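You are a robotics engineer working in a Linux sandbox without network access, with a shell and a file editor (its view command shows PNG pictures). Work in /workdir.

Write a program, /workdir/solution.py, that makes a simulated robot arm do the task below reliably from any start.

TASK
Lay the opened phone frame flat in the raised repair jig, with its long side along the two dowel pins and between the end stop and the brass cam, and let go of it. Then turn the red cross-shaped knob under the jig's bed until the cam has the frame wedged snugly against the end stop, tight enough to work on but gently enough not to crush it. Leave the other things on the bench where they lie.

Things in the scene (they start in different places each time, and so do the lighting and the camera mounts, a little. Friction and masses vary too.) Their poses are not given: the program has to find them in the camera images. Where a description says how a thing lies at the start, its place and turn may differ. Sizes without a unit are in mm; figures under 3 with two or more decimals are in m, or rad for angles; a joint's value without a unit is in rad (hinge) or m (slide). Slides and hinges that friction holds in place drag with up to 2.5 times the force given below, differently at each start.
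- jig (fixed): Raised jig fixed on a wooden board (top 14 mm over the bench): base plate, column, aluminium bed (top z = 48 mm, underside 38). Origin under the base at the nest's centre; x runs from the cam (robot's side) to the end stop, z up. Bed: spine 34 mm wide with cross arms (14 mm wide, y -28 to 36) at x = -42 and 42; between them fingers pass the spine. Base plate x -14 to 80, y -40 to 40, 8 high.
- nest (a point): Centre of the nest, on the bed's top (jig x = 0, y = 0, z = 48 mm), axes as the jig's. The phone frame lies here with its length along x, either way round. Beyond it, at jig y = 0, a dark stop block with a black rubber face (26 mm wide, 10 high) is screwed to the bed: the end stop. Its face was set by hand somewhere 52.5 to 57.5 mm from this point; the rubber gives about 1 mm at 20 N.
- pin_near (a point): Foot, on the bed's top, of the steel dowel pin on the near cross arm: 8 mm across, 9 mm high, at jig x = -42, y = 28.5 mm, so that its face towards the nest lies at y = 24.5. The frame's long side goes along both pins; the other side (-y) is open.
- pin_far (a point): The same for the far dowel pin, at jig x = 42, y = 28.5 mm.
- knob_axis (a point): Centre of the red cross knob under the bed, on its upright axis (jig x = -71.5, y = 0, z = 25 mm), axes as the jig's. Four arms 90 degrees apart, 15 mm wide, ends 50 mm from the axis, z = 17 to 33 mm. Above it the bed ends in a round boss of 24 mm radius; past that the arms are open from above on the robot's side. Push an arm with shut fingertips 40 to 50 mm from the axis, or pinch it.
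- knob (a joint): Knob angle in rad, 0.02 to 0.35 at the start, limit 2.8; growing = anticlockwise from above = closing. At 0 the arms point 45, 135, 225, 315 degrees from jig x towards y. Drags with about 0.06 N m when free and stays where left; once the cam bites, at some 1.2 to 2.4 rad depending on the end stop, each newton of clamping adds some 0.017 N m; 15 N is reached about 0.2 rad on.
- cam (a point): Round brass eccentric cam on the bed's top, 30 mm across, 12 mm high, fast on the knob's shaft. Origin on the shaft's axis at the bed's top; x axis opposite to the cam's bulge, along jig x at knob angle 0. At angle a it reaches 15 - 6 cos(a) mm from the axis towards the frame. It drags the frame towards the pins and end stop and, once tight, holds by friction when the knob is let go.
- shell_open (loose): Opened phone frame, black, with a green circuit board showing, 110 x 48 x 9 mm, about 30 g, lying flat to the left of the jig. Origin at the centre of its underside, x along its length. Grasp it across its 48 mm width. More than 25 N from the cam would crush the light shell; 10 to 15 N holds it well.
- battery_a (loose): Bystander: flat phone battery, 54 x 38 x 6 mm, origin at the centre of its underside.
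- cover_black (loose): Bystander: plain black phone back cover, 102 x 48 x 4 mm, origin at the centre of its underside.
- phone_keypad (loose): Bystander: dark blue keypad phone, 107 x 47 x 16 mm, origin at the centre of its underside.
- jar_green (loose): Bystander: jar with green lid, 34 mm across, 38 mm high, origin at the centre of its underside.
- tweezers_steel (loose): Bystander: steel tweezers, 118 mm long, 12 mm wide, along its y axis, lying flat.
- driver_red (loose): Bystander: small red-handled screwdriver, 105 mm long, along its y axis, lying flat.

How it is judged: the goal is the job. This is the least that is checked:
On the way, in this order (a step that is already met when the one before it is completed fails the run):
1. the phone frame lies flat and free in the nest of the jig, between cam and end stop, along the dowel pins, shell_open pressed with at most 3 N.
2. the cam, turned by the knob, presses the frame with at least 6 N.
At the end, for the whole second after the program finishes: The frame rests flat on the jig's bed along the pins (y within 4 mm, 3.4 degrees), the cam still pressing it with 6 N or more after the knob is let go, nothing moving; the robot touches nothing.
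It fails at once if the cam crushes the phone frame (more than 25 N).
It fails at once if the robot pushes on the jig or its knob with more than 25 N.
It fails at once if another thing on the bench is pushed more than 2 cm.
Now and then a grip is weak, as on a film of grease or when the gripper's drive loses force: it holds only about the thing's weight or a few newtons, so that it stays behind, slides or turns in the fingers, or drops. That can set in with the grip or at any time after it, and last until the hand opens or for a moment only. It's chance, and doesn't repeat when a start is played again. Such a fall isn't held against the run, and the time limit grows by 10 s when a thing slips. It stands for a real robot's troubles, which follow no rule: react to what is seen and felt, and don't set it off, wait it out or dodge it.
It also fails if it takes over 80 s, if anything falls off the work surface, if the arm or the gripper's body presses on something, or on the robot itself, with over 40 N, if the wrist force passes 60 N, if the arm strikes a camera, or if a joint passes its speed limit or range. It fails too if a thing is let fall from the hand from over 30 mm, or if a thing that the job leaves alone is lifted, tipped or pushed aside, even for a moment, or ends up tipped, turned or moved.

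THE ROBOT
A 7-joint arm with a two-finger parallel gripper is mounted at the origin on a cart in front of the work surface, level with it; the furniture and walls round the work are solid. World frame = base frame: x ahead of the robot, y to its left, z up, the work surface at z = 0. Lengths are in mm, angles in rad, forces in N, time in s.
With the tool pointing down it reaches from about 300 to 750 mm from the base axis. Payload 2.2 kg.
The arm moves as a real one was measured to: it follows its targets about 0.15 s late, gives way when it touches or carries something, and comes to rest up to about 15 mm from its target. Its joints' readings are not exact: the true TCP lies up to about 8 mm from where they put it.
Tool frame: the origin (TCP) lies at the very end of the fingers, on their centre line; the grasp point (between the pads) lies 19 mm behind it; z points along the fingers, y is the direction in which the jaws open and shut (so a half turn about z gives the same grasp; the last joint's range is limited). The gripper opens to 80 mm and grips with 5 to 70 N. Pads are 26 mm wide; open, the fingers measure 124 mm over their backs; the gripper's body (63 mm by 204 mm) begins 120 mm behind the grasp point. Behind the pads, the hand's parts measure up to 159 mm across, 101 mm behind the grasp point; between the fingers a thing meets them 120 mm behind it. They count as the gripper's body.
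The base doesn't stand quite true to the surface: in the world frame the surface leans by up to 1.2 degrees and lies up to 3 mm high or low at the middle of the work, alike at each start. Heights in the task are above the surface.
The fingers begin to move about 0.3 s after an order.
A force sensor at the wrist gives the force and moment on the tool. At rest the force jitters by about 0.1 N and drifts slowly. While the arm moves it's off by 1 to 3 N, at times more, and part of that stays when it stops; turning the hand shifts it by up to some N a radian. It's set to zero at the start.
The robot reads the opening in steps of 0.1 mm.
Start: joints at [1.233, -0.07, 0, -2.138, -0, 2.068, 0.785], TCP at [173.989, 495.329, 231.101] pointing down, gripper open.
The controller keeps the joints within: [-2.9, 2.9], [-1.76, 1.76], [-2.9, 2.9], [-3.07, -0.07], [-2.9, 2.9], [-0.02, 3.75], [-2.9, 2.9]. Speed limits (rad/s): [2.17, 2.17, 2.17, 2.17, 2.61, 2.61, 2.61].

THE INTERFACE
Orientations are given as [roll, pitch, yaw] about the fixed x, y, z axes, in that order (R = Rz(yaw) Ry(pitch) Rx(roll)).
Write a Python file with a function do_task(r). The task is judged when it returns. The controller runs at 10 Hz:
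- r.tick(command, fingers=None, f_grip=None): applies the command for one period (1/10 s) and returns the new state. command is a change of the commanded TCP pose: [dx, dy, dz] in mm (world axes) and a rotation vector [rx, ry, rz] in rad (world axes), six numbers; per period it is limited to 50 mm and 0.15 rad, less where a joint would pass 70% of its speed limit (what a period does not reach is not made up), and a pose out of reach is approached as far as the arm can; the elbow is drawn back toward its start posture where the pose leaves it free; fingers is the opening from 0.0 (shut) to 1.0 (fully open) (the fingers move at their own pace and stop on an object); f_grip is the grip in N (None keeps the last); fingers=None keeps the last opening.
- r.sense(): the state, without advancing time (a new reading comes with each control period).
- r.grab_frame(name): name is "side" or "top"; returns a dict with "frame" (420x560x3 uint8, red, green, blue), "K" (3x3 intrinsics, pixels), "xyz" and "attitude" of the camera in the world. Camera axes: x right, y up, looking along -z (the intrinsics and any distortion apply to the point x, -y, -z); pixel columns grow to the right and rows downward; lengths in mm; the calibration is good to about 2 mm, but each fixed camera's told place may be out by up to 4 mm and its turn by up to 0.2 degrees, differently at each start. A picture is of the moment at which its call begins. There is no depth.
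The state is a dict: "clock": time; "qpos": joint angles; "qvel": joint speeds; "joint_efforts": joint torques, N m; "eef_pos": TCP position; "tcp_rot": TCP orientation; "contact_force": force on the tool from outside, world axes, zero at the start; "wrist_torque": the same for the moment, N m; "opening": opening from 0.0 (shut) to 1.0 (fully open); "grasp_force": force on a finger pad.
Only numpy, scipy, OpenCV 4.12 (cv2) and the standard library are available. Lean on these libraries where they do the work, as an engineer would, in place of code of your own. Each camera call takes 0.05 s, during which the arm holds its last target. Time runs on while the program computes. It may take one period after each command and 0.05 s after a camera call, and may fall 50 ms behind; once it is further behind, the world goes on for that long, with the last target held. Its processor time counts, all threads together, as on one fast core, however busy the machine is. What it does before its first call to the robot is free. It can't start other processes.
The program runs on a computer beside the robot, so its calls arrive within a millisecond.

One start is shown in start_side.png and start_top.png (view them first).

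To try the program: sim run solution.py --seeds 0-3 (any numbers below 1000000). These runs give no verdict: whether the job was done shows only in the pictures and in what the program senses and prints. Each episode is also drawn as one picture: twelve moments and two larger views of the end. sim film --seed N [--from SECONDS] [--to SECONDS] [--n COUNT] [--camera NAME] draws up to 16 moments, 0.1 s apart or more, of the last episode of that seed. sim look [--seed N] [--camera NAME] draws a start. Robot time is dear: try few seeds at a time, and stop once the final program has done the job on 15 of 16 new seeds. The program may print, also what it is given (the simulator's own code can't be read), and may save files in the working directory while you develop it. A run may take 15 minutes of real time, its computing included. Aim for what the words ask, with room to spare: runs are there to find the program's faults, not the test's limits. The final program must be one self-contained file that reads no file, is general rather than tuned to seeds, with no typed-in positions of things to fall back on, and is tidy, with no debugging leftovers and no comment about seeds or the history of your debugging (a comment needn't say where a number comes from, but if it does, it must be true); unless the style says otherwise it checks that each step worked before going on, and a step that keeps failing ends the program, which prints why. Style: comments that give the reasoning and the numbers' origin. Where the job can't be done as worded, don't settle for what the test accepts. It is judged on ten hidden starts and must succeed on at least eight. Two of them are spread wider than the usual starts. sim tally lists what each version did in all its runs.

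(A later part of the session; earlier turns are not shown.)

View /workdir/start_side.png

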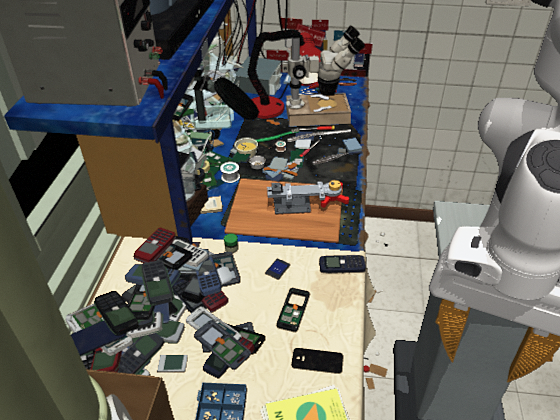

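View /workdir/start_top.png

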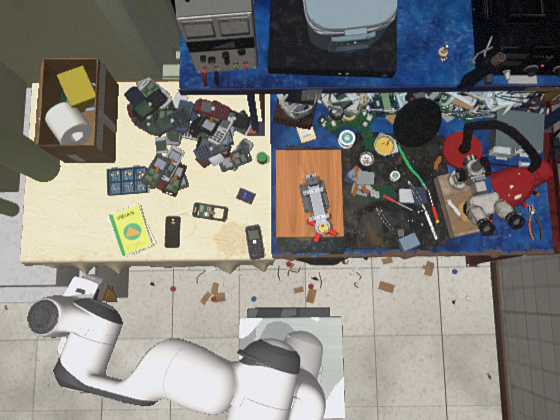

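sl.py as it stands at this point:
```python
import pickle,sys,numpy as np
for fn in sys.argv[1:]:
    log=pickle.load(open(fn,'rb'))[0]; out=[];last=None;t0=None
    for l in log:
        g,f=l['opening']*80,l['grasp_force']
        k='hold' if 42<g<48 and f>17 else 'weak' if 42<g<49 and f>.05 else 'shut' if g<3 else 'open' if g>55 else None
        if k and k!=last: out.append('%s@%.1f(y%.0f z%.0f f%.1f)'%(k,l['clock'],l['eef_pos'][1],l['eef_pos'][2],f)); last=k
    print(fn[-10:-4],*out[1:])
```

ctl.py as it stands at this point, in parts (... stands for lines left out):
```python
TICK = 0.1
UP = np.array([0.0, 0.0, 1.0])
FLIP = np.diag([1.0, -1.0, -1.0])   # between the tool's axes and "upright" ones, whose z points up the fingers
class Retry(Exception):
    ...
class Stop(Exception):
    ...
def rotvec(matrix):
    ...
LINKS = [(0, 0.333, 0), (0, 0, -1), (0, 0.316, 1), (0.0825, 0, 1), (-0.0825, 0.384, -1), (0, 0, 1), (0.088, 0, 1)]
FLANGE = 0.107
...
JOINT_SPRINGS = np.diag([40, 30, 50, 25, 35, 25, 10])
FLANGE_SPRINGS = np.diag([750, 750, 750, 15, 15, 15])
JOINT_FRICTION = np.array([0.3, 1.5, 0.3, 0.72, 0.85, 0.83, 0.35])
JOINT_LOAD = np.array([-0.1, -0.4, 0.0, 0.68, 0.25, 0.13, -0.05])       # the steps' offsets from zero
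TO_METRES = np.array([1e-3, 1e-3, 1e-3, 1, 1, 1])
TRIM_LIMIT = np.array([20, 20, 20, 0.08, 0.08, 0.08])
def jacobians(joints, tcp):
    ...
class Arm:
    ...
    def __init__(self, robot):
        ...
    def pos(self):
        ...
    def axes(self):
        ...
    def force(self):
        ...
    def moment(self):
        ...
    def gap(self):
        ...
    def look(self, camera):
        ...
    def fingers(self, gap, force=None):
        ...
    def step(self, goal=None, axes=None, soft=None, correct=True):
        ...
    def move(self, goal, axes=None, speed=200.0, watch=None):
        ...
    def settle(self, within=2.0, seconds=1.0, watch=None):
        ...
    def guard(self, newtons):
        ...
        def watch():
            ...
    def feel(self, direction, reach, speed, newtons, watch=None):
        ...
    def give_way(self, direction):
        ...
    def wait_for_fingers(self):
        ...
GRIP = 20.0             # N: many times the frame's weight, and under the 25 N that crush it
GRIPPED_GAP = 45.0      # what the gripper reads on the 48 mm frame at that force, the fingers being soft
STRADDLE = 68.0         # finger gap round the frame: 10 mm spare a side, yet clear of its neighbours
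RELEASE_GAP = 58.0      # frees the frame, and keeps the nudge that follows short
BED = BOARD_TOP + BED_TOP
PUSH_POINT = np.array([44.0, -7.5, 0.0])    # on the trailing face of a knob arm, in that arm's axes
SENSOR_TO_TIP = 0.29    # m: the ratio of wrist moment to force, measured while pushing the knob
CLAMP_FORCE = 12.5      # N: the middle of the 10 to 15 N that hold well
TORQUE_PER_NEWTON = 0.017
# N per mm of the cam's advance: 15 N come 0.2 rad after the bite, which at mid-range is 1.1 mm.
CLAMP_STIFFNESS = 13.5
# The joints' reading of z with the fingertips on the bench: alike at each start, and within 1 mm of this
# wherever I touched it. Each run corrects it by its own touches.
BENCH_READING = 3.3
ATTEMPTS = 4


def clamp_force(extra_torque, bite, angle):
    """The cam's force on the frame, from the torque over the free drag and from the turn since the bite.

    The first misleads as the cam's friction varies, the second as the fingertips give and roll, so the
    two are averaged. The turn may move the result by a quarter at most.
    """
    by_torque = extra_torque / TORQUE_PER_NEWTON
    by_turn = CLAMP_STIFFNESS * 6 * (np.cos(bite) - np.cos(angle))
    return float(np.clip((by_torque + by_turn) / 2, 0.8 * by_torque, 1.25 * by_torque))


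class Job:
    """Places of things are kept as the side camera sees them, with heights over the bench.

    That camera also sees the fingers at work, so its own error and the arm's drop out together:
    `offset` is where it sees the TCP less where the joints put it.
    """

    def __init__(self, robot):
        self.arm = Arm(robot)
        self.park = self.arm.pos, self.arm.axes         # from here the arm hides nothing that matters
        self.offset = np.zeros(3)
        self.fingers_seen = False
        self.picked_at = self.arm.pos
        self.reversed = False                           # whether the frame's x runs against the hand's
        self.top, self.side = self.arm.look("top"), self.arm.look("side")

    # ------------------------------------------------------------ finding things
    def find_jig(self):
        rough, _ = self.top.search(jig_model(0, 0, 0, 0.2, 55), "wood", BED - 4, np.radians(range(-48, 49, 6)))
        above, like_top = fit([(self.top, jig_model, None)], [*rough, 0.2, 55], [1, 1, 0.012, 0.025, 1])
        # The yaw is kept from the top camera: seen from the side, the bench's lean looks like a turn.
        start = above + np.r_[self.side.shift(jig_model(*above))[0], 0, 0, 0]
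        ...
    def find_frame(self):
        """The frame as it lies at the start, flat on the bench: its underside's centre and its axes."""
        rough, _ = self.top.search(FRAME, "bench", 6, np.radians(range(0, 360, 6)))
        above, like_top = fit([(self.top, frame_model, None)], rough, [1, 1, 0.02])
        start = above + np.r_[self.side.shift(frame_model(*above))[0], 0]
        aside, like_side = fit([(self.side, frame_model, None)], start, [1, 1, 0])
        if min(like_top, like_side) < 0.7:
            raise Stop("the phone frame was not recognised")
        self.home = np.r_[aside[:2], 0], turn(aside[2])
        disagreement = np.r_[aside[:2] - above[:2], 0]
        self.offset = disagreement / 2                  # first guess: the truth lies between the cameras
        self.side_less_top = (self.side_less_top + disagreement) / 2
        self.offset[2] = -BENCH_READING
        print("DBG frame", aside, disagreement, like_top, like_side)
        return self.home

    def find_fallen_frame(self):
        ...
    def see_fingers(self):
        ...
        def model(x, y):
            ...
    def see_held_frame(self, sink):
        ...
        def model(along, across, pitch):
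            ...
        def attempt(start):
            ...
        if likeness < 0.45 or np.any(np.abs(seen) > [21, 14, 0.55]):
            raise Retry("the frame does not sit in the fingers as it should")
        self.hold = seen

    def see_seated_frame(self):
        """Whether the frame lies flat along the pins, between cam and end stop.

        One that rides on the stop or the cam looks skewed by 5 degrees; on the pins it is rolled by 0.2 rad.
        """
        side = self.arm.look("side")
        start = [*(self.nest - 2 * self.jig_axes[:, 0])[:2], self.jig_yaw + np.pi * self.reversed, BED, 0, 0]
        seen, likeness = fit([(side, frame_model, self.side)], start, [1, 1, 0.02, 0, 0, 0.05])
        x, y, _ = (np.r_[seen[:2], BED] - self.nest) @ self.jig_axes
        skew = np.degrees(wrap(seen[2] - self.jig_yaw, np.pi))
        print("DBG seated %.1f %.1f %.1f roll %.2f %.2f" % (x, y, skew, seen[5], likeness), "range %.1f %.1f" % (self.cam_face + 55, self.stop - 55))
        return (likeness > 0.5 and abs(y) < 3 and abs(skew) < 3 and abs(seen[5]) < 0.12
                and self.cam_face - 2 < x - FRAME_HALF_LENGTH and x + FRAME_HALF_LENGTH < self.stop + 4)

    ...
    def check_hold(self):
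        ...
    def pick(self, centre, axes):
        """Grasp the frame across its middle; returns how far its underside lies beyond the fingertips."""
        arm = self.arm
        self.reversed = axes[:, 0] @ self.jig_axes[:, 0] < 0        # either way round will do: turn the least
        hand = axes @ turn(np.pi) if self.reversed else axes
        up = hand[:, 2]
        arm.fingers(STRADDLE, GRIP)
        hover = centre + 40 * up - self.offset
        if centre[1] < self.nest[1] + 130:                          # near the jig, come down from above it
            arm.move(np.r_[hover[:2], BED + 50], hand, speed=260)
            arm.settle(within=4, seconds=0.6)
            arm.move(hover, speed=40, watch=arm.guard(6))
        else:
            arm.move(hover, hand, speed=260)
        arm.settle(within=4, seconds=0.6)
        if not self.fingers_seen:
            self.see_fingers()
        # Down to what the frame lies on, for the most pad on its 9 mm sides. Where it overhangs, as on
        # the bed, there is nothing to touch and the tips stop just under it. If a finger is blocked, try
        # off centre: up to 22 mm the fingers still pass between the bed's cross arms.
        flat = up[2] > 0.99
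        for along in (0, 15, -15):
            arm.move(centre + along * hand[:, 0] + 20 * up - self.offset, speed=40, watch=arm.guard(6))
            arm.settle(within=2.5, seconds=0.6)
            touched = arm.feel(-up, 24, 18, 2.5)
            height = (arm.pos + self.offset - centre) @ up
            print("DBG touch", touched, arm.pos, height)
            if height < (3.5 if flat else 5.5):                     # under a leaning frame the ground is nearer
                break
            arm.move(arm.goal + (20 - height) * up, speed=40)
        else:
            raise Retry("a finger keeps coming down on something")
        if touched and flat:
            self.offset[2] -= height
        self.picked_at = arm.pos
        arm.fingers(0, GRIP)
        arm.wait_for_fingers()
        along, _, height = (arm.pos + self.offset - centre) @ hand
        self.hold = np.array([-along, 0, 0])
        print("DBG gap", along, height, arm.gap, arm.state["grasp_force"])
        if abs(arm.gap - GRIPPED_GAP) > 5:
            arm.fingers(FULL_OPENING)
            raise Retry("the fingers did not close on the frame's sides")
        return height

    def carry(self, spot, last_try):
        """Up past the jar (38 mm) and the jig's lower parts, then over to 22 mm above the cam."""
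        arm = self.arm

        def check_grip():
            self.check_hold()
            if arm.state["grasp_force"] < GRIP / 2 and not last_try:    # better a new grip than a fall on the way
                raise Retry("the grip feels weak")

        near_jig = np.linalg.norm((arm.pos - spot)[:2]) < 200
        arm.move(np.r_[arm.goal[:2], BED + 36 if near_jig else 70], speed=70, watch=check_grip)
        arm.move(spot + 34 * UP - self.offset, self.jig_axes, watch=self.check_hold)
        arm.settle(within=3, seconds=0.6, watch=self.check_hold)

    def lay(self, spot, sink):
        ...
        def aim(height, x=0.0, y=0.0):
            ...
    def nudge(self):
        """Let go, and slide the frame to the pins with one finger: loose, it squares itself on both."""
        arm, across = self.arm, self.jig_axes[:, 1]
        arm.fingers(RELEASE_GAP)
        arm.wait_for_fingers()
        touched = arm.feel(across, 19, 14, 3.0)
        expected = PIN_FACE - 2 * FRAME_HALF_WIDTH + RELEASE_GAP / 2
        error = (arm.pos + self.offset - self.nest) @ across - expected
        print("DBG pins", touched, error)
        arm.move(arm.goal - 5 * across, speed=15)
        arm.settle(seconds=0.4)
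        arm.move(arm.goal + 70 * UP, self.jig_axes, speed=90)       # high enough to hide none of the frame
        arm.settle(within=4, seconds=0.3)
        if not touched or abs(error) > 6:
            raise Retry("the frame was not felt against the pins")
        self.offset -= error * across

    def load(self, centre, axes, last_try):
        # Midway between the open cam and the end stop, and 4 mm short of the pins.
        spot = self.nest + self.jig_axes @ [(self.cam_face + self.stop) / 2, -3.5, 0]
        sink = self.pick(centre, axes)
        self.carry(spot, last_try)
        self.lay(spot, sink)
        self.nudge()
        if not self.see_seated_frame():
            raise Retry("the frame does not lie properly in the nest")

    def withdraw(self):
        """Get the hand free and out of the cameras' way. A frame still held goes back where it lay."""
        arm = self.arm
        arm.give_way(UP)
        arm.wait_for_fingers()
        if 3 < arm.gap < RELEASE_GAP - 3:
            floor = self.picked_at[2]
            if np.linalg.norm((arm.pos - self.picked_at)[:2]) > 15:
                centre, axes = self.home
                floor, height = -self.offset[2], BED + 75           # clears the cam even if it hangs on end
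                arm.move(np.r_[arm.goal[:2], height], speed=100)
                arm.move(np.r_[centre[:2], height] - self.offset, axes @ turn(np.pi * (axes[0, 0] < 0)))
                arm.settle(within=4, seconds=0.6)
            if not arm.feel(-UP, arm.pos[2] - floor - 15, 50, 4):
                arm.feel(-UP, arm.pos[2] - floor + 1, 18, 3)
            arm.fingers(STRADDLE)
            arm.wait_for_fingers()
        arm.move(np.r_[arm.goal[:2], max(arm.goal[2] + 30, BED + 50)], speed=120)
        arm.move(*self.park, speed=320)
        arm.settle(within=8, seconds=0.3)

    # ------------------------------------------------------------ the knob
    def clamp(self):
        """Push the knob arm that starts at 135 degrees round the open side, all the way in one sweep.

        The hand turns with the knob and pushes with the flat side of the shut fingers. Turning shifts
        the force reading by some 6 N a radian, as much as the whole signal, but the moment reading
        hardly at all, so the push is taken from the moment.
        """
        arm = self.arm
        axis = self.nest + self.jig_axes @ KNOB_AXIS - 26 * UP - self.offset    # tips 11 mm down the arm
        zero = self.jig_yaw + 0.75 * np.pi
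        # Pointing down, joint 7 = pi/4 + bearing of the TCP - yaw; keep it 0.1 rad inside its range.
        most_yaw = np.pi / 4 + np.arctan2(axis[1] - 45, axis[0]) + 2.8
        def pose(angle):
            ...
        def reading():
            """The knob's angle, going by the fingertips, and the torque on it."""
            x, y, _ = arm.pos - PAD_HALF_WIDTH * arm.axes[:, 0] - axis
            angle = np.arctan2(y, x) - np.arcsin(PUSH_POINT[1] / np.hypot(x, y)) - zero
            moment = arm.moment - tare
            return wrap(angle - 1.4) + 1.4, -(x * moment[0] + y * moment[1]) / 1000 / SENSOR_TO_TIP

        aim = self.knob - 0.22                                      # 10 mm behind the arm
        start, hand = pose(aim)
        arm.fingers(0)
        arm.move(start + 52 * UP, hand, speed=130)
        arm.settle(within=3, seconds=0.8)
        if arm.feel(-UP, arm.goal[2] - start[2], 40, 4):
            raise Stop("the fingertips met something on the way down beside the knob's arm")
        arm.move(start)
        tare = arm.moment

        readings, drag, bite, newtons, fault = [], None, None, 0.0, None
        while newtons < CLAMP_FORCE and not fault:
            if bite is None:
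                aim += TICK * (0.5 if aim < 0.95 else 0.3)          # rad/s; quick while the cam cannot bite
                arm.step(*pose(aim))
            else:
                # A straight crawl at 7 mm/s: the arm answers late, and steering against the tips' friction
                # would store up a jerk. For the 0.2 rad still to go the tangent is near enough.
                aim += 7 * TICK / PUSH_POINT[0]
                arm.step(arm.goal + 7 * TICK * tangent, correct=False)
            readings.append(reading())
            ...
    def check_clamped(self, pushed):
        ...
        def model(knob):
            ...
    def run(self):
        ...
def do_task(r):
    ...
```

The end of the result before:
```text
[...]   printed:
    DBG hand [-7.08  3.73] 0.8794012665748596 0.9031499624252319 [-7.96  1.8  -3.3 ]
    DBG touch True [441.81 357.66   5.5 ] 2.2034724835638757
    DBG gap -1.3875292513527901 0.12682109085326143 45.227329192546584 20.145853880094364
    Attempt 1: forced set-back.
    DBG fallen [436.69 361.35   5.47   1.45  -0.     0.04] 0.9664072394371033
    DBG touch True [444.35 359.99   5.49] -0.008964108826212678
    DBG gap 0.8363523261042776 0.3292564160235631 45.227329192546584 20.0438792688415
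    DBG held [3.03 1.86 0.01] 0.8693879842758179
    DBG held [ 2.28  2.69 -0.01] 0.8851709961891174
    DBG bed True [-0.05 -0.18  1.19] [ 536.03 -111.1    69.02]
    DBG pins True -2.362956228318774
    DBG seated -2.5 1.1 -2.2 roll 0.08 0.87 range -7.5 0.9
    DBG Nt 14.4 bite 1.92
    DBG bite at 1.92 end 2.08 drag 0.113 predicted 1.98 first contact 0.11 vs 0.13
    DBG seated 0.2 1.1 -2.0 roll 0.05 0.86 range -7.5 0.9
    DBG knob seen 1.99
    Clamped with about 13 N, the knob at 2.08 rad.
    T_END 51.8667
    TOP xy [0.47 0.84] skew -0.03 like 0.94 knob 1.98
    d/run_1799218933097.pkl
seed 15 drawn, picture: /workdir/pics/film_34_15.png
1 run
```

```bash
cd /workdir; python3 sl.py d/run_1799218933097.pkl; python3 - <<'E'
import pickle,numpy as np
np.set_printoptions(precision=2,suppress=True,linewidth=200)
log=pickle.load(open('d/run_1799218933097.pkl','rb'))[0]
for l in log:
    if 33<l['clock']<40 and l['eef_pos'][2]<84 and l['eef_pos'][1]<-90: print('%.1f'%l['clock'],l['eef_pos'],l['contact_force'],l['wrist_torque'],'%.1f'%(l['opening']*80))
import glob
# spread of the free-running force reading in slow descents
for fn in sorted(glob.glob('d/run_*'))[6:]:
    log=pickle.load(open(fn,'rb'))[0]
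    F=np.array([l['contact_force'][2] for l in log if 68<l['eef_pos'][2]<84 and 42<l['opening']*80<48 and l['eef_pos'][1]<0 and abs(l['qvel']).max()<.1])
    if len(F): print(fn[-10:-4],len(F),F.std().round(2),(F.max()-F.min()).round(2))
E
```

```text
933097 hold@6.2(y361 z6 f20.1) open@18.6(y359 z11 f0.0) hold@28.2(y360 z6 f20.0) open@35.9(y-111 z70 f0.0) shut@39.7(y-49 z94 f0.0)
33.9 [ 535.85 -110.95   83.46] [ 1.32 -2.8  -0.25] [ 0.14  0.05 -0.1 ] 45.2
34.0 [ 536.01 -110.58   83.3 ] [ 1.01 -2.84 -0.02] [ 0.15  0.06 -0.09] 45.2
34.1 [ 536.12 -110.68   83.38] [ 1.07 -2.85  0.01] [ 0.15  0.04 -0.08] 45.2
34.2 [ 535.98 -111.2    83.16] [ 1.08 -2.99 -0.  ] [ 0.14  0.04 -0.09] 45.2
34.3 [ 535.96 -111.45   82.11] [ 1.27 -2.91  0.47] [ 0.13  0.05 -0.09] 45.2
34.4 [ 535.93 -111.2    80.35] [ 1.02 -3.06  0.07] [ 0.14  0.06 -0.09] 45.2
34.5 [ 535.98 -110.65   78.53] [ 0.94 -2.97 -0.36] [ 0.16  0.05 -0.08] 45.2
34.6 [ 536.13 -110.2    77.01] [ 1.04 -2.76  0.26] [ 0.15  0.05 -0.09] 45.2
34.7 [ 536.21 -110.09   75.72] [ 1.28 -3.15  0.  ] [ 0.14  0.05 -0.09] 45.2
34.8 [ 536.16 -110.38   74.45] [ 1.45 -2.74  0.32] [ 0.14  0.05 -0.09] 45.2
34.9 [ 536.07 -110.88   73.17] [ 1.39 -1.91  0.69] [ 0.32  0.04 -0.06] 45.2
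35.0 [ 536.2  -110.98   72.53] [ 0.79 -2.27  1.76] [ 0.3   0.13 -0.06] 45.2
35.1 [ 536.23 -110.94   72.19] [ 0.55 -2.28  2.47] [ 0.27  0.13 -0.07] 45.2
35.2 [ 536.2  -110.89   71.47] [ 0.23 -2.66  2.14] [ 0.23  0.14 -0.07] 45.2
35.3 [ 536.2  -110.87   70.4 ] [-0.03 -2.94  2.98] [ 0.24  0.18 -0.07] 45.1
35.4 [ 536.03 -111.1    69.02] [ 2.19 -3.15  0.43] [-0.05 -0.18 -0.11] 45.2
35.5 [ 535.65 -111.49   67.88] [ 1.26 -2.74 -0.65] [ 0.11  0.07 -0.09] 45.2
35.6 [ 536.51 -111.5    68.67] [ 1.07 -3.14 -0.12] [-0.03  0.18 -0.1 ] 45.2
35.7 [ 536.83 -111.56   69.07] [ 0.99 -3.43 -0.09] [-0.02  0.18 -0.11] 45.2
35.8 [ 537.21 -111.16   69.28] [ 1.24 -2.68 -0.14] [ 0.15  0.06 -0.08] 51.3
35.9 [ 537.7  -110.64   69.53] [ 1.33 -2.72  0.32] [ 0.15  0.05 -0.09] 57.1
36.0 [ 537.78 -110.54   69.57] [ 1.18 -2.7   0.39] [ 0.14  0.06 -0.09] 57.9
36.1 [ 537.74 -110.7    69.56] [ 1.21 -2.56  0.3 ] [ 0.14  0.06 -0.08] 57.9
36.2 [ 537.72 -110.78   69.55] [ 1.03 -2.78  0.29] [ 0.12  0.06 -0.09] 57.9
36.3 [ 538.12 -110.15   69.71] [ 1.22 -3.29  0.36] [ 0.12  0.06 -0.08] 57.9
36.4 [ 538.87 -108.28   69.9 ] [ 1.06 -2.61  0.4 ] [ 0.15  0.05 -0.09] 57.9
36.5 [ 539.31 -106.48   69.88] [ 0.63 -2.95 -0.06] [ 0.15  0.06 -0.09] 57.9
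36.6 [ 539.32 -105.69   69.78] [ 1.05 -3.75  0.52] [-0.11  0.14 -0.1 ] 58.1
36.7 [ 539.33 -105.52   69.77] [ 1.2  -4.09  0.39] [-0.25  0.13 -0.09] 58.1
36.8 [ 539.41 -105.06   69.77] [ 0.7  -5.28  0.42] [-0.63  0.19 -0.08] 58.1
36.9 [ 539.45 -104.85   69.75] [ 0.86 -6.4   0.55] [-0.95  0.16 -0.09] 58.1
37.0 [ 539.45 -104.8    69.74] [ 0.94 -6.72  0.9 ] [-1.07  0.11 -0.08] 58.1
37.1 [ 539.27 -105.68   69.72] [ 1.18 -3.56  0.71] [-0.11 -0.   -0.09] 58.1
37.2 [ 539.04 -106.22   69.66] [ 1.34 -2.63  0.29] [ 0.16  0.06 -0.09] 58.1
37.3 [ 538.75 -106.9    69.61] [ 1.1  -2.62  0.28] [ 0.17  0.05 -0.09] 57.9
37.4 [ 538.38 -108.56   69.6 ] [ 1.32 -2.82  0.14] [ 0.14  0.07 -0.09] 57.9
37.5 [ 538.09 -110.     69.6 ] [ 1.3  -2.62  0.12] [ 0.11  0.06 -0.09] 57.9
37.6 [ 537.99 -110.48   69.6 ] [ 1.63 -2.68  0.36] [ 0.14  0.05 -0.09] 57.9
37.7 [ 537.93 -110.64   69.59] [ 1.49 -2.71  0.37] [ 0.15  0.06 -0.08] 57.9
37.8 [ 538.1  -110.64   70.05] [ 1.15 -2.73 -0.13] [ 0.15  0.09 -0.09] 57.9
37.9 [ 539.22 -110.71   74.28] [ 1.79 -2.5  -0.27] [ 0.15  0.08 -0.09] 57.9
38.0 [ 540.78 -110.89   83.9 ] [ 2.28 -3.85 -0.72] [ 0.13  0.06 -0.09] 57.9
528879 18 0.24 0.87
529077 19 0.28 0.99
730083 17 0.85 3.06
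730092 18 0.25 0.86
730100 22 0.28 1.09
730209 18 0.27 1.25
836386 17 0.27 1.03
866700 20 0.21 0.9
413254 20 0.22 0.91
566803 23 0.3 1.4
785426 15 2.24 5.24
933097 18 0.99 3.35
```

```bash
cd /workdir; python3 - <<'E'
import re
def rep(s,a,b):
    assert s.count(a)==1,(s.count(a),a); return s.replace(a,b)
def between(s,a,b,new):
    i=s.index(a); j=s.index(b,i); return s[:i]+new+s[j:]
s=open('ctl.py').read()
s=between(s,"# The joints' reading of z","def clamp_force",'''ATTEMPTS = 4


def bench_reading(xy):
    """The joints' reading of z with the fingertips on the bench, which leans alike at each start.

    A fit to touches left of the jig, levelling out at what touches of the bed gave. It is good to
    about 1 mm, and each pick corrects it by its own touch.
    """
    return max(2.8, 3.7 + 0.008 * (xy[0] - 500) + 0.017 * (xy[1] - 230))


''')
s=rep(s,"        self.offset[2] = -BENCH_READING\n","")
s=rep(s,"        up = hand[:, 2]\n","        up = hand[:, 2]\n        self.offset[2] = -bench_reading(centre)\n")
s=rep(s,"        near_jig = np.linalg","        self.offset[2] += bench_reading(arm.pos) - bench_reading(spot)\n        near_jig = np.linalg")
s=rep(s,"floor, height = -self.offset[2], BED + 75           # clears","floor, height = bench_reading(centre), BED + 75     # clears")
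s=rep(s,"and 4 mm short of the pins.","and 6 mm short of the pins: the side camera\n        # judges that direction only to 2 or 3 mm.")
s=rep(s,"/ 2, -3.5, 0]","/ 2, -5.5, 0]")
s=rep(s,"arm.feel(across, 19,","arm.feel(across, 22,")
s=rep(s,"if not touched or abs(error) > 6:","if not touched or abs(error) > 7:")
s=rep(s,"abs(y) < 3 and abs(skew) < 3 and abs(seen[5]) < 0.12","abs(y) < 3.5 and abs(skew) < 4 and abs(seen[5]) < 0.16")
s=rep(s,"One that rides on the stop or the cam looks skewed by 5 degrees; on the pins it is rolled by 0.2 rad.","""Riding on the stop or the cam it would look skewed by over 6 degrees, and on the pins rolled by
        over 0.2 rad. A well seated one looks up to 2.5 degrees and 0.1 rad off in this camera.""")
s=between(s,"        aim = self.knob - 0.22","        arm.move(start)\n",'''        arm.fingers(0)
        for behind in (0.22, 0.4):                                  # rad: 10 mm behind the arm, else 18
            aim = self.knob - behind
            start, hand = pose(aim)
            arm.move(start + 52 * UP, hand, speed=130)
            arm.settle(within=3, seconds=0.8)
            blocked = arm.feel(-UP, 52, 40, 4)
            if not blocked:
                break
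            arm.move(start + 52 * UP, speed=80)
        if blocked:
            raise Stop("the fingertips keep meeting something on the way down beside the knob's arm")
''')
s=rep(s,"but the moment reading\n        hardly at all,","but the moment reading\n        only a tenth as much,")
s=between(s,"        self.offset = np.zeros(3)\n","    # ------------------------------------------------------------ finding",'''        self.top, self.side = self.arm.look("top"), self.arm.look("side")      # the scene at the start
        self.offset = np.zeros(3)
        self.fingers_seen = False
        self.picked_at = self.arm.pos
        self.reversed = False                           # whether the frame's x runs against the hand's
        self.hold = np.zeros(3)                         # see see_held_frame

''')
open('ctl.py','w').write(s)
E
cat > build.py <<'E'
import re
head='''"""Lay the opened phone frame in the repair jig and clamp it with the cam.

The cameras resolve only some 3 mm a pixel and are placed to about 10 mm, while the nest may leave
under 5 mm of play. So:
1. Painted models of the jig and the frame are fitted to the pictures, to a fraction of a pixel.
2. The side camera also sees the fingers and the held frame, which cancels its error and the arm's.
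3. Bench, bed and pins are found by touch.
4. The knob is pushed round until wrist moment and turn show some 12 N on the frame.
A frame that slips or is badly seated is looked for and picked again.
"""
'''
s=head+open('vis.py').read()+open('ctl.py').read()
s=''.join(l for l in s.splitlines(True) if 'DBG' not in l and 'fit.pairs' not in l)
open('solution.py','w').write(s)
E
python3 build.py; cat solution.py; awk 'length>115' solution.py | wc -l
```

```text
"""Lay the opened phone frame in the repair jig and clamp it with the cam.

The cameras resolve only some 3 mm a pixel and are placed to about 10 mm, while the nest may leave
under 5 mm of play. So:
1. Painted models of the jig and the frame are fitted to the pictures, to a fraction of a pixel.
2. The side camera also sees the fingers and the held frame, which cancels its error and the arm's.
3. Bench, bed and pins are found by touch.
4. The knob is pushed round until wrist moment and turn show some 12 N on the frame.
A frame that slips or is badly seated is looked for and picked again.
"""
import copy

import cv2
import numpy as np
from scipy.spatial.transform import Rotation

cv2.setNumThreads(1)

# ---------------------------------------------------------------- geometry
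# Sizes in mm, from the task description unless said otherwise.
BOARD_TOP = 14.0
BED_TOP = 48.0                      # over the jig's origin
KNOB_AXIS = np.array([-71.5, 0.0, 0.0])
FRAME_HALF_LENGTH, FRAME_HALF_WIDTH = 55.0, 24.0
PIN_FACE = 24.5
STOP_RANGE = (52.5, 57.5)
FULL_OPENING = 80.0
PAD_HALF_WIDTH = 13.0

# Rough colours read off the pictures. They only start a fit off: each fit estimates them anew.
COLOURS = {
    "wood": (190, 125, 80), "bench": (228, 222, 190), "plate": (90, 90, 95), "column": (60, 60, 64),
    "red": (225, 45, 40), "red side": (150, 25, 22), "bed": (185, 190, 200), "bed side": (95, 100, 108),
    "brass": (235, 205, 100), "brass side": (130, 105, 45), "shaft": (70, 70, 85), "pin": (190, 190, 190),
    "stop": (90, 90, 95), "stop side": (45, 45, 48), "rubber": (30, 30, 30), "shell": (32, 33, 36),
    "board": (40, 100, 62), "shield": (165, 158, 148), "chip": (215, 210, 205), "flex": (200, 110, 40),
    "slot": (150, 145, 125), "finger": (105, 68, 22), "hidden": (150, 150, 150),
}
LABEL = {name: i + 1 for i, name in enumerate(COLOURS)}        # label 0 lets the backdrop through
PALETTE = np.array([(0, 0, 0), *COLOURS.values()], np.float32)


def turn(yaw, pitch=0.0, roll=0.0):
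    return Rotation.from_euler("xyz", [roll, pitch, yaw]).as_matrix()


def wrap(angle, period=2 * np.pi):
    return (angle + period / 2) % period - period / 2


def rect(x0, x1, y0, y1):
    return np.array([[x0, y0], [x1, y0], [x1, y1], [x0, y1]], float)


def disc(x, y, radius):
    a = np.linspace(0, 2 * np.pi, 20, endpoint=False)
    return np.c_[x + radius * np.cos(a), y + radius * np.sin(a)]


def face(outline, z, colour):
    """A model is a list of convex parts (colour, corner points), painted in order."""
    return [(colour, np.c_[outline, np.full(len(outline), float(z))])]


def prism(outline, z0, z1, top, side):
    low, high = face(outline, z0, side), face(outline, z1, top)
    return [(side, np.vstack([low[0][1], high[0][1]]))] + high


def placed(parts, origin, rotation):
    return [(colour, points @ rotation.T + origin) for colour, points in parts]


def layered(outlines, z0, z1, top, side):
    """Overlapping prisms of one height: all their sides go under all their tops."""
    prisms = [prism(outline, z0, z1, top, side) for outline in outlines]
    return [p[0] for p in prisms] + [p[1] for p in prisms]


# What the description leaves out (column, stop block, the frame's insides) was read off the pictures.
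JIG_BASE = (prism(rect(-14, 80, -40, 40), 0, 8, "plate", "column")
            + prism(rect(-10, 60, -14, 14), 8, 38, "column", "column"))
JIG_BED = (layered([rect(-71.5, 96, -17, 17), rect(-49, -35, -28, 36), rect(35, 49, -28, 36),
                    disc(-71.5, 0, 24)], 38, BED_TOP, "bed", "bed side")
           + prism(disc(-42, 28.5, 4), BED_TOP, 57, "pin", "pin")
           + prism(disc(42, 28.5, 4), BED_TOP, 57, "pin", "pin"))
KNOB_ARM = np.vstack([disc(42.5, 0, 7.5), disc(-42.5, 0, 7.5)])
KNOB = layered([KNOB_ARM @ turn(a)[:2, :2].T for a in (np.pi / 4, -np.pi / 4)], 17, 33, "red", "red side")
CAM = prism(disc(-6, 0, 15), BED_TOP, 60, "brass", "brass side") + face(disc(0, 0, 4.5), 60.5, "shaft")
STOP = (prism(rect(0, 5, -13, 13), BED_TOP, 58, "rubber", "rubber")
        + prism(rect(5, 31, -16, 16), BED_TOP, 59, "stop", "stop side"))
FRAME_END = np.vstack([disc(48, 17, 7), disc(48, -17, 7)])
FRAME = (layered([rect(-48, 48, 17, 24), rect(-48, 48, -24, -17), rect(-48, 10, -24, 24),
                  np.vstack([np.maximum(FRAME_END, [43, -24]), rect(43, 48, -24, 24)]), -FRAME_END],
                 0, 7.5, "shell", "shell")
         + face(rect(-40, 4, -20, 20), 6, "board") + face(rect(-51, -46, -10, 10), 4, "slot")
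         + face(rect(-35, -22, -4, 18), 7.5, "shield") + face(rect(-13, 3, 3, 17), 7.5, "shield")
         + face(rect(-19, -2, -15, -2), 7.5, "chip") + face(rect(-39, -34, -16, -4), 7, "chip")
         + face(rect(1, 15, -7, 2), 8, "flex"))
# Thickness of a wedge-shaped finger against height over its tip, read off the pictures.
FINGER_PROFILE = [(0, 0), (1.5, 0), (19, 33), (36, 78), (0, 78)]


def jig_model(x, y, yaw, knob, stop):
    parts = (JIG_BASE + placed(KNOB, KNOB_AXIS, turn(knob)) + JIG_BED
             + placed(STOP, [stop, 0, 0], np.eye(3)) + placed(CAM, KNOB_AXIS, turn(knob)))
    return placed(parts, [x, y, BOARD_TOP], turn(yaw))


def frame_model(x, y, yaw, z=0.0, pitch=0.0, roll=0.0):
    return placed(FRAME, [x, y, z], turn(yaw, pitch, roll))


def hand_model(tcp, upright, gap, eye, held=()):
    """The fingers as seen from `eye`, or what they hold. Parts coloured "hidden" only mask things.

    Round a held thing the fingers are such a mask too, 2 mm oversize: dark on dark, they would mislead.
    """
    colour, half_width = ("hidden", PAD_HALF_WIDTH + 2) if held else ("finger", PAD_HALF_WIDTH)
    fingers = [[(colour, np.array([(x, side * (gap / 2 + thick), z)
                                   for thick, z in FINGER_PROFILE for x in (-half_width, half_width)]))]
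               for side in (-1, 1)]
    far, near = fingers if (eye - tcp) @ upright[:, 1] > 0 else fingers[::-1]
    body = (prism(rect(-13, 13, -gap / 2 - 40, gap / 2 + 40), 78, 139, "hidden", "hidden")
            + prism(rect(-32, 32, -102, 102), 139, 230, "hidden", "hidden"))
    return placed(far + list(held) + near + body, tcp, upright)


# ---------------------------------------------------------------- vision
FINE = 4                            # models are painted at four times the pictures' resolution


def paint(parts, project, shape):
    """Label image of a model, FINE times as large as `shape`; `project` maps points to pixels."""
    labels = np.zeros((shape[0] * FINE, shape[1] * FINE), np.uint8)
    pixels = project(np.vstack([points for _, points in parts]))
    pixels = np.rint(((pixels + 0.5) * FINE - 0.5) * 16).astype(np.int32)      # 4 fractional bits
    first = 0
    for colour, points in parts:
        hull = cv2.convexHull(pixels[first:first + len(points)])
        cv2.fillConvexPoly(labels, hull, LABEL[colour], cv2.LINE_8, 4)
        first += len(points)
    return labels


def shrink(image):
    return cv2.resize(image, None, fx=1 / FINE, fy=1 / FINE, interpolation=cv2.INTER_AREA)


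def blur(image, sigma):
    return cv2.GaussianBlur(image, (0, 0), sigma)


def grow(mask, pixels):
    return cv2.dilate(mask.astype(np.uint8), np.ones((2 * pixels + 1,) * 2, np.uint8)) > 0


def colour_in(labels, palette, backdrop):
    """The picture that a label image would give in front of a backdrop."""
    table = np.zeros((256, 1, 4), np.uint8)
    table[1:len(palette), 0, :3] = np.clip(palette[1:], 0, 255)
    table[0, 0, 3] = 255
    layer = shrink(cv2.LUT(cv2.merge([labels] * 4), table)).astype(np.float32)
    return layer[..., :3] + layer[..., 3:] / 255 * backdrop


class View:
    """One picture with its camera."""

    PLAN_STEP = 3.0                 # mm per pixel of a plan, about the top camera's own
    PLAN_X, PLAN_Y = (290, 770), (-450, 560)        # the bench as far as the arm reaches

    def __init__(self, shot):
        self.image = shot["frame"].astype(np.float32)
        self.K = np.asarray(shot["K"])
        self.eye = np.asarray(shot["xyz"], float)
        self.axes = Rotation.from_euler("xyz", shot["attitude"]).as_matrix()

    def project(self, points):
        q = (points - self.eye) @ self.axes
        return q[..., :2] / q[..., 2:] * [-self.K[0, 0], self.K[1, 1]] + self.K[:2, 2]

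    def unshaded(self):
        """The same view with every pixel scaled to the fingers' brightness, which takes shadows out."""
        view = copy.copy(self)
        view.image = (self.image + 4) / (self.image + 4).sum(2, keepdims=True) * sum(COLOURS["finger"])
        return view

    def search(self, parts, ground, z, yaws, image=None):
        """Coarse (x, y, yaw) of a model and its correlation, from a plan of the picture at height z."""
        step = self.PLAN_STEP
        x, y = np.meshgrid(np.arange(*self.PLAN_X, step), np.arange(*self.PLAN_Y, step))
        pixels = self.project(np.dstack([x, y, np.full_like(x, z)])).astype(np.float32)
        plan = cv2.remap(self.image if image is None else image, pixels, None, cv2.INTER_LINEAR)
        plan = cv2.copyMakeBorder(blur(plan, 0.8), 0, 0, 20, 20, cv2.BORDER_REPLICATE)
        best = (-1.0, None)
        for yaw in yaws:
            turned = placed(parts, 0.0, turn(yaw))
            corners = np.vstack([points[:, :2] for _, points in turned])
            low = corners.min(0) - 3 * step
            size = ((corners.max(0) - low) / step).astype(int) + 4
            labels = paint(turned, lambda p: (p[:, :2] - low) / step, size[::-1])
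            template = blur(colour_in(labels, PALETTE, np.float32(COLOURS[ground])), 0.8)
            _, score, _, at = cv2.minMaxLoc(cv2.matchTemplate(plan, template, cv2.TM_CCOEFF_NORMED))
            if score > best[0]:
                xy = np.array([x[0, 0], y[0, 0]]) + (np.array(at) - [20, 0]) * step - low
                best = (score, np.r_[xy, yaw])
        return best[1], best[0]

    def shift(self, parts, reach=9):
        """The level move (x, y) that lays a model on its image, up to `reach` pixels off, and its score."""
        points = np.vstack([points for colour, points in parts if colour != "hidden"])
        pixels = self.project(points)
        low, high = pixels.min(0).astype(int) - 3, pixels.max(0).astype(int) + 4
        size = high - low
        labels = paint(parts, lambda p: self.project(p) - low, size[::-1])
        patch = cv2.getRectSubPix(self.image, (size + 2 * reach).tolist(), ((low + high - 1) / 2).tolist())
        hidden = grow(shrink(np.float32(labels == LABEL["hidden"])) > 0, 2)
        shown = (shrink(np.float32(labels > 0)) > 0.3) & ~hidden
        around = grow(shown, 2) & ~hidden
        ground = np.median(patch.reshape(-1, 3), 0)
        scores = cv2.matchTemplate(patch, colour_in(labels, PALETTE, ground), cv2.TM_CCOEFF_NORMED,
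                                   mask=np.float32(around))
        _, score, _, at = cv2.minMaxLoc(np.nan_to_num(scores, posinf=0))
        middle = points.mean(0)
        per_mm = self.project(middle + np.eye(3)[:2]) - self.project(middle)
        return np.linalg.solve(per_mm.T, np.array(at) - reach), score


class Comparison:
    """A model against the patch of one picture round it."""

    def __init__(self, view, parts, backdrop):
        pixels = view.project(np.vstack([points for colour, points in parts if colour != "hidden"]))
        self.low = np.maximum(pixels.min(0).astype(int) - 10, 0)
        high = pixels.max(0).astype(int) + 11
        patch = np.s_[self.low[1]:high[1], self.low[0]:high[0]]
        self.view, self.seen = view, view.image[patch]
        self.known_backdrop = None if backdrop is None else backdrop.image[patch]
        self.palette = PALETTE.copy()
        self.light = np.ones_like(self.seen[..., :1])

    def labels(self, parts):
        return paint(parts, lambda p: self.view.project(p) - self.low, self.seen.shape[:2])

    def adapt(self, parts):
        """Estimate backdrop, colours and local light (the arm casts shadows) for the pose reached."""
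        labels = self.labels(parts)
        used = np.flatnonzero(np.bincount(labels.ravel())[1:]) + 1
        cover = np.dstack([shrink((labels == i).astype(np.float32)) for i in used])
        filled = cover.sum(2)
        hidden = grow(cover[..., used == LABEL["hidden"]].sum(2) > 0, 1)
        self.mask = grow((filled > 0.3) & ~hidden, 2) & ~hidden
        self.backdrop = self.known_backdrop
        if self.backdrop is None:           # continue the surroundings in under the model
            clear = (~grow(filled > 0.3, 1)).astype(np.float32)[..., None]
            weight = np.repeat(clear, 3, 2)
            self.backdrop = ((blur(self.seen * clear, 1.5) + 0.01 * blur(self.seen * clear, 6))
                             / (blur(weight, 1.5) + 0.01 * blur(weight, 6) + 1e-9))
        drawn = colour_in(labels, self.palette, self.backdrop)
        self.visible = valid = np.float32(~hidden)
        self.light = ((blur((self.seen * drawn).sum(2) * valid, 4) + 1)
                      / (blur((drawn * drawn).sum(2) * valid, 4) + 1))[..., None]
        # Linear least squares for the colours, drawn to the rough ones as by four pixels each.
        a = (cover * self.light)[self.mask]
        b = (self.seen - self.light * (1 - filled)[..., None] * self.backdrop)[self.mask]
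        self.palette[used] = np.linalg.solve(a.T @ a + 4 * np.eye(len(used)), a.T @ b + 4 * PALETTE[used])

    def drawn(self, parts):
        return self.light * colour_in(self.labels(parts), self.palette, self.backdrop)

    def misfit(self, parts, sigma):
        return blur((self.drawn(parts) - self.seen) * self.visible[..., None], sigma)[self.mask].ravel()

    def likeness(self, parts):
        """Correlation of the fine detail of model and picture: 1 is perfect."""
        self.adapt(parts)
        visible = self.visible[..., None]
        a, b = [(blur(i * visible, 0.7) / (blur(visible, 0.7)[..., None] + 1e-6)
                 - blur(i * visible, 3) / (blur(visible, 3)[..., None] + 1e-6))[self.mask].ravel()
                for i in (self.drawn(parts), self.seen)]
        return float(a @ b / np.sqrt((a @ a) * (b @ b) + 1e-9))


def fit(sights, start, steps):
    """Refine a model's parameters to a fraction of a pixel; returns them and the worst likeness.

    `sights` lists (view, model function, picture without the model or None). `steps` holds, for each
    parameter, a change that moves the model by about 1 mm, or 0 to keep it fixed. The rounds go from
    blurred to sharp and re-estimate the colours in between, which is why they are spelled out here.
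    """
    values, steps = np.array(start, float), np.array(steps, float)
    nudges = np.diag(steps)[steps > 0]
    pairs = [(Comparison(view, model(*values), backdrop), model) for view, model, backdrop in sights]
    for sigma in (1.8, 1.5, 1.2, 0.9, 0.7, 0.7, 0.7):
        def misfit(at):
            return np.concatenate([c.misfit(model(*at), sigma) for c, model in pairs])

        for comparison, model in pairs:
            comparison.adapt(model(*values))
        error = misfit(values)
< truncated lines 302-615 >
...d_frame(self, sink):
        """Update `hold`: where the frame's centre lies along and across the hand, and its pitch.

        One camera cannot tell how far the frame has sunk, so that is taken from the pick. Should it have
        sunk since, it looks nearer to the pins than it is, which errs towards the nest's open side.
        """
        arm = self.arm
        side = arm.look("side")

        def model(along, across, pitch):
            frame = placed(frame_model(0, 0, np.pi * self.reversed), [along, 0, -sink], turn(0, pitch))
            return hand_model(arm.pos + self.offset + across * arm.axes[:, 1], arm.axes,
                              2 * FRAME_HALF_WIDTH, side.eye, frame)

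        def attempt(start):
            return fit([(side, model, self.side)], start, [1, 1, 0.02])

        seen, likeness = attempt(self.hold)
        if likeness < 0.7 or abs(seen[2] - self.hold[2]) > 0.06:    # it may have turned or slid a long way
            starts = [(-8, 0, 0), (8, 0, 0), (0, 8, 0), (0, 0, -0.2), (0, 0, 0.2), (0, 0, -0.45), (0, 0, 0.45)]
            seen, likeness = max([(seen, likeness), *map(attempt, starts)], key=lambda result: result[1])
        if likeness < 0.45 or np.any(np.abs(seen) > [21, 14, 0.55]):
            raise Retry("the frame does not sit in the fingers as it should")
        self.hold = seen

    def see_seated_frame(self):
        """Whether the frame lies flat along the pins, between cam and end stop.

        Riding on the stop or the cam it would look skewed by over 6 degrees, and on the pins rolled by
        over 0.2 rad. A well seated one looks up to 2.5 degrees and 0.1 rad off in this camera.
        """
        side = self.arm.look("side")
        start = [*(self.nest - 2 * self.jig_axes[:, 0])[:2], self.jig_yaw + np.pi * self.reversed, BED, 0, 0]
        seen, likeness = fit([(side, frame_model, self.side)], start, [1, 1, 0.02, 0, 0, 0.05])
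        x, y, _ = (np.r_[seen[:2], BED] - self.nest) @ self.jig_axes
        skew = np.degrees(wrap(seen[2] - self.jig_yaw, np.pi))
        return (likeness > 0.5 and abs(y) < 3.5 and abs(skew) < 4 and abs(seen[5]) < 0.16
                and self.cam_face - 2 < x - FRAME_HALF_LENGTH and x + FRAME_HALF_LENGTH < self.stop + 4)

    # ------------------------------------------------------------ handling the frame
    def check_hold(self):
        if self.arm.gap < GRIPPED_GAP - 5:
            raise Retry("the frame slipped out of the fingers")

    def pick(self, centre, axes):
        """Grasp the frame across its middle; returns how far its underside lies beyond the fingertips."""
        arm = self.arm
        self.reversed = axes[:, 0] @ self.jig_axes[:, 0] < 0        # either way round will do: turn the least
        hand = axes @ turn(np.pi) if self.reversed else axes
        up = hand[:, 2]
        self.offset[2] = -bench_reading(centre)
        arm.fingers(STRADDLE, GRIP)
        hover = centre + 40 * up - self.offset
        if centre[1] < self.nest[1] + 130:                          # near the jig, come down from above it
            arm.move(np.r_[hover[:2], BED + 50], hand, speed=260)
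            arm.settle(within=4, seconds=0.6)
            arm.move(hover, speed=40, watch=arm.guard(6))
        else:
            arm.move(hover, hand, speed=260)
        arm.settle(within=4, seconds=0.6)
        if not self.fingers_seen:
            self.see_fingers()
        # Down to what the frame lies on, for the most pad on its 9 mm sides. Where it overhangs, as on
        # the bed, there is nothing to touch and the tips stop just under it. If a finger is blocked, try
        # off centre: up to 22 mm the fingers still pass between the bed's cross arms.
        flat = up[2] > 0.99
        for along in (0, 15, -15):
            arm.move(centre + along * hand[:, 0] + 20 * up - self.offset, speed=40, watch=arm.guard(6))
            arm.settle(within=2.5, seconds=0.6)
            touched = arm.feel(-up, 24, 18, 2.5)
            height = (arm.pos + self.offset - centre) @ up
            if height < (3.5 if flat else 5.5):                     # under a leaning frame the ground is nearer
                break
            arm.move(arm.goal + (20 - height) * up, speed=40)
        else:
            raise Retry("a finger keeps coming down on something")
        if touched and flat:
            self.offset[2] -= height
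        self.picked_at = arm.pos
        arm.fingers(0, GRIP)
        arm.wait_for_fingers()
        along, _, height = (arm.pos + self.offset - centre) @ hand
        self.hold = np.array([-along, 0, 0])
        if abs(arm.gap - GRIPPED_GAP) > 5:
            arm.fingers(FULL_OPENING)
            raise Retry("the fingers did not close on the frame's sides")
        return height

    def carry(self, spot, last_try):
        """Up past the jar (38 mm) and the jig's lower parts, then over to 22 mm above the cam."""
        arm = self.arm

        def check_grip():
            self.check_hold()
            if arm.state["grasp_force"] < GRIP / 2 and not last_try:    # better a new grip than a fall on the way
                raise Retry("the grip feels weak")

        self.offset[2] += bench_reading(arm.pos) - bench_reading(spot)
        near_jig = np.linalg.norm((arm.pos - spot)[:2]) < 200
        arm.move(np.r_[arm.goal[:2], BED + 36 if near_jig else 70], speed=70, watch=check_grip)
        arm.move(spot + 34 * UP - self.offset, self.jig_axes, watch=self.check_hold)
        arm.settle(within=3, seconds=0.6, watch=self.check_hold)

    def lay(self, spot, sink):
        """Lower the frame onto the bed by sight, and know by the height of the touch that it got there."""
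        arm = self.arm

        def aim(height, x=0.0, y=0.0):
            self.see_held_frame(sink)
            along, across, pitch = self.hold
            hand = self.jig_axes @ turn(0, -pitch * (abs(pitch) > 0.07))    # less is within the fit's error
            seat = spot + self.jig_axes @ [x, y, 0] - hand @ [along, across, -sink] - self.offset
            arm.move(seat + height * UP, hand, speed=35, watch=self.check_hold)
            arm.settle(within=1.2, seconds=0.6, watch=self.check_hold)
            return seat

        as_picked = self.hold[0]
        aim(19)
        for shift in ((0, 0), (-1.5, -2), (1.5, -2)):               # if it catches: off the stop, off the cam
            seat = aim(16, *shift)                                  # the cam, 12 mm, is the tallest thing
            touched = arm.feel(-UP, 22, 14, 2.5, watch=self.check_hold)
            height = arm.pos[2] - seat[2]
            if height < 5:                                          # the lowest obstacle is a 9 mm pin
                # The frame's first few mm of apparent shift are the arm's error here; more is a slip.
                self.offset += self.jig_axes @ np.clip([self.hold[0] - as_picked, self.hold[1], 0], -4, 4)
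                return
            arm.move(seat + 19 * UP, speed=30, watch=self.check_hold)
            arm.settle(watch=self.check_hold)
        raise Retry("the frame keeps coming down on the cam, the stop or a pin")

    def nudge(self):
        """Let go, and slide the frame to the pins with one finger: loose, it squares itself on both."""
        arm, across = self.arm, self.jig_axes[:, 1]
        arm.fingers(RELEASE_GAP)
        arm.wait_for_fingers()
        touched = arm.feel(across, 22, 14, 3.0)
        expected = PIN_FACE - 2 * FRAME_HALF_WIDTH + RELEASE_GAP / 2
        error = (arm.pos + self.offset - self.nest) @ across - expected
        arm.move(arm.goal - 5 * across, speed=15)
        arm.settle(seconds=0.4)
        arm.move(arm.goal + 70 * UP, self.jig_axes, speed=90)       # high enough to hide none of the frame
        arm.settle(within=4, seconds=0.3)
        if not touched or abs(error) > 7:
            raise Retry("the frame was not felt against the pins")
        self.offset -= error * across

    def load(self, centre, axes, last_try):
        # Midway between the open cam and the end stop, and 6 mm short of the pins: the side camera
        # judges that direction only to 2 or 3 mm.
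        spot = self.nest + self.jig_axes @ [(self.cam_face + self.stop) / 2, -5.5, 0]
        sink = self.pick(centre, axes)
        self.carry(spot, last_try)
        self.lay(spot, sink)
        self.nudge()
        if not self.see_seated_frame():
            raise Retry("the frame does not lie properly in the nest")

    def withdraw(self):
        """Get the hand free and out of the cameras' way. A frame still held goes back where it lay."""
        arm = self.arm
        arm.give_way(UP)
        arm.wait_for_fingers()
        if 3 < arm.gap < RELEASE_GAP - 3:
            floor = self.picked_at[2]
            if np.linalg.norm((arm.pos - self.picked_at)[:2]) > 15:
                centre, axes = self.home
                floor, height = bench_reading(centre), BED + 75     # clears the cam even if it hangs on end
                arm.move(np.r_[arm.goal[:2], height], speed=100)
                arm.move(np.r_[centre[:2], height] - self.offset, axes @ turn(np.pi * (axes[0, 0] < 0)))
                arm.settle(within=4, seconds=0.6)
            if not arm.feel(-UP, arm.pos[2] - floor - 15, 50, 4):
                arm.feel(-UP, arm.pos[2] - floor + 1, 18, 3)
            arm.fingers(STRADDLE)
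            arm.wait_for_fingers()
        arm.move(np.r_[arm.goal[:2], max(arm.goal[2] + 30, BED + 50)], speed=120)
        arm.move(*self.park, speed=320)
        arm.settle(within=8, seconds=0.3)

    # ------------------------------------------------------------ the knob
    def clamp(self):
        """Push the knob arm that starts at 135 degrees round the open side, all the way in one sweep.

        The hand turns with the knob and pushes with the flat side of the shut fingers. Turning shifts
        the force reading by some 6 N a radian, as much as the whole signal, but the moment reading
        only a tenth as much, so the push is taken from the moment.
        """
        arm = self.arm
        axis = self.nest + self.jig_axes @ KNOB_AXIS - 26 * UP - self.offset    # tips 11 mm down the arm
        zero = self.jig_yaw + 0.75 * np.pi
        # Pointing down, joint 7 = pi/4 + bearing of the TCP - yaw; keep it 0.1 rad inside its range.
        most_yaw = np.pi / 4 + np.arctan2(axis[1] - 45, axis[0]) + 2.8

        def pose(angle):
            hand = turn(min(zero + angle - np.pi / 2, most_yaw))
            return axis + turn(zero + angle) @ PUSH_POINT + PAD_HALF_WIDTH * hand[:, 0], hand

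        def reading():
            """The knob's angle, going by the fingertips, and the torque on it."""
            x, y, _ = arm.pos - PAD_HALF_WIDTH * arm.axes[:, 0] - axis
            angle = np.arctan2(y, x) - np.arcsin(PUSH_POINT[1] / np.hypot(x, y)) - zero
            moment = arm.moment - tare
            return wrap(angle - 1.4) + 1.4, -(x * moment[0] + y * moment[1]) / 1000 / SENSOR_TO_TIP

        arm.fingers(0)
        for behind in (0.22, 0.4):                                  # rad: 10 mm behind the arm, else 18
            aim = self.knob - behind
            start, hand = pose(aim)
            arm.move(start + 52 * UP, hand, speed=130)
            arm.settle(within=3, seconds=0.8)
            blocked = arm.feel(-UP, 52, 40, 4)
            if not blocked:
                break
            arm.move(start + 52 * UP, speed=80)
        if blocked:
            raise Stop("the fingertips keep meeting something on the way down beside the knob's arm")
        arm.move(start)
        tare = arm.moment

        readings, drag, bite, newtons, fault = [], None, None, 0.0, None
        while newtons < CLAMP_FORCE and not fault:
            if bite is None:
                aim += TICK * (0.5 if aim < 0.95 else 0.3)          # rad/s; quick while the cam cannot bite
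                arm.step(*pose(aim))
            else:
                # A straight crawl at 7 mm/s: the arm answers late, and steering against the tips' friction
                # would store up a jerk. For the 0.2 rad still to go the tangent is near enough.
                aim += 7 * TICK / PUSH_POINT[0]
                arm.step(arm.goal + 7 * TICK * tangent, correct=False)
            readings.append(reading())
            angles, torques = np.array(readings).T
            angle = angles[-1]
            tangent = turn(zero + angle)[:, 1]
            if angle > 1.0:
                if bite is None:                # the drag is what the knob took a little earlier
                    drag = np.median(torques[(angles < angle - 0.12) & (angles > angle - 0.45)])
                extra = torques[-2:].mean() - drag
                if bite is None and extra > 0.04:                   # well over the 0.01 N m of noise
                    bite = angles[-2:].mean() - extra / TORQUE_PER_NEWTON * 0.2 / 15
                elif extra < 0.02:              # a passing snag, not the bite
                    bite = None
                newtons = 0.0 if bite is None else clamp_force(extra, bite, angle)
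            # The free knob drags with 0.15 N m at most, and the cam bites between 1.2 and 2.4 rad.
            if torques[-1] > (0.28 if drag is None else 0.5):
                fault = "the knob jams"
            elif angle > self.knob + 0.4 and torques.max() < 0.025:
                fault = "the fingertips missed the knob's arm"
            elif angle > 2.8 or aim > 3.5:
                fault = "the cam did not bite"
        pushed = angle
        arm.give_way(tangent)
        arm.move(arm.goal - 8 * tangent, speed=20)
        arm.move(arm.goal + 120 * UP, speed=120)
        arm.settle(within=4, seconds=0.5)
        if fault:
            raise Stop(fault)
        self.check_clamped(pushed)
        print(f"Clamped with about {newtons:.0f} N, the knob at {pushed:.2f} rad.")

    def check_clamped(self, pushed):
        if not self.see_seated_frame():
            raise Stop("the cam has pushed the frame out of its seat")
        frame = frame_model(*self.nest[:2], self.jig_yaw + np.pi * self.reversed, BED)

        def model(knob):
            return jig_model(*self.nest[:2], self.jig_yaw, knob, self.stop) + frame

        (knob,), _ = fit([(self.arm.look("side"), model, None)], [pushed], [0.025])
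        if abs(knob - pushed) > 0.25:
            raise Stop("the knob did not stay where it was pushed")

    def run(self):
        self.find_jig()
        where = self.find_frame()
        for attempt in range(1, ATTEMPTS + 1):
            try:
                self.load(*where, last_try=attempt == ATTEMPTS)
                break
            except Retry as why:
                print(f"Attempt {attempt}: {why}.")
                self.withdraw()
                if attempt == ATTEMPTS:
                    raise Stop("the frame could not be laid in the nest") from why
                where = self.find_fallen_frame()
        self.clamp()


def do_task(r):
    try:
        Job(r).run()
    except Stop as why:
        print(f"Stopped: {why}.")
0
```

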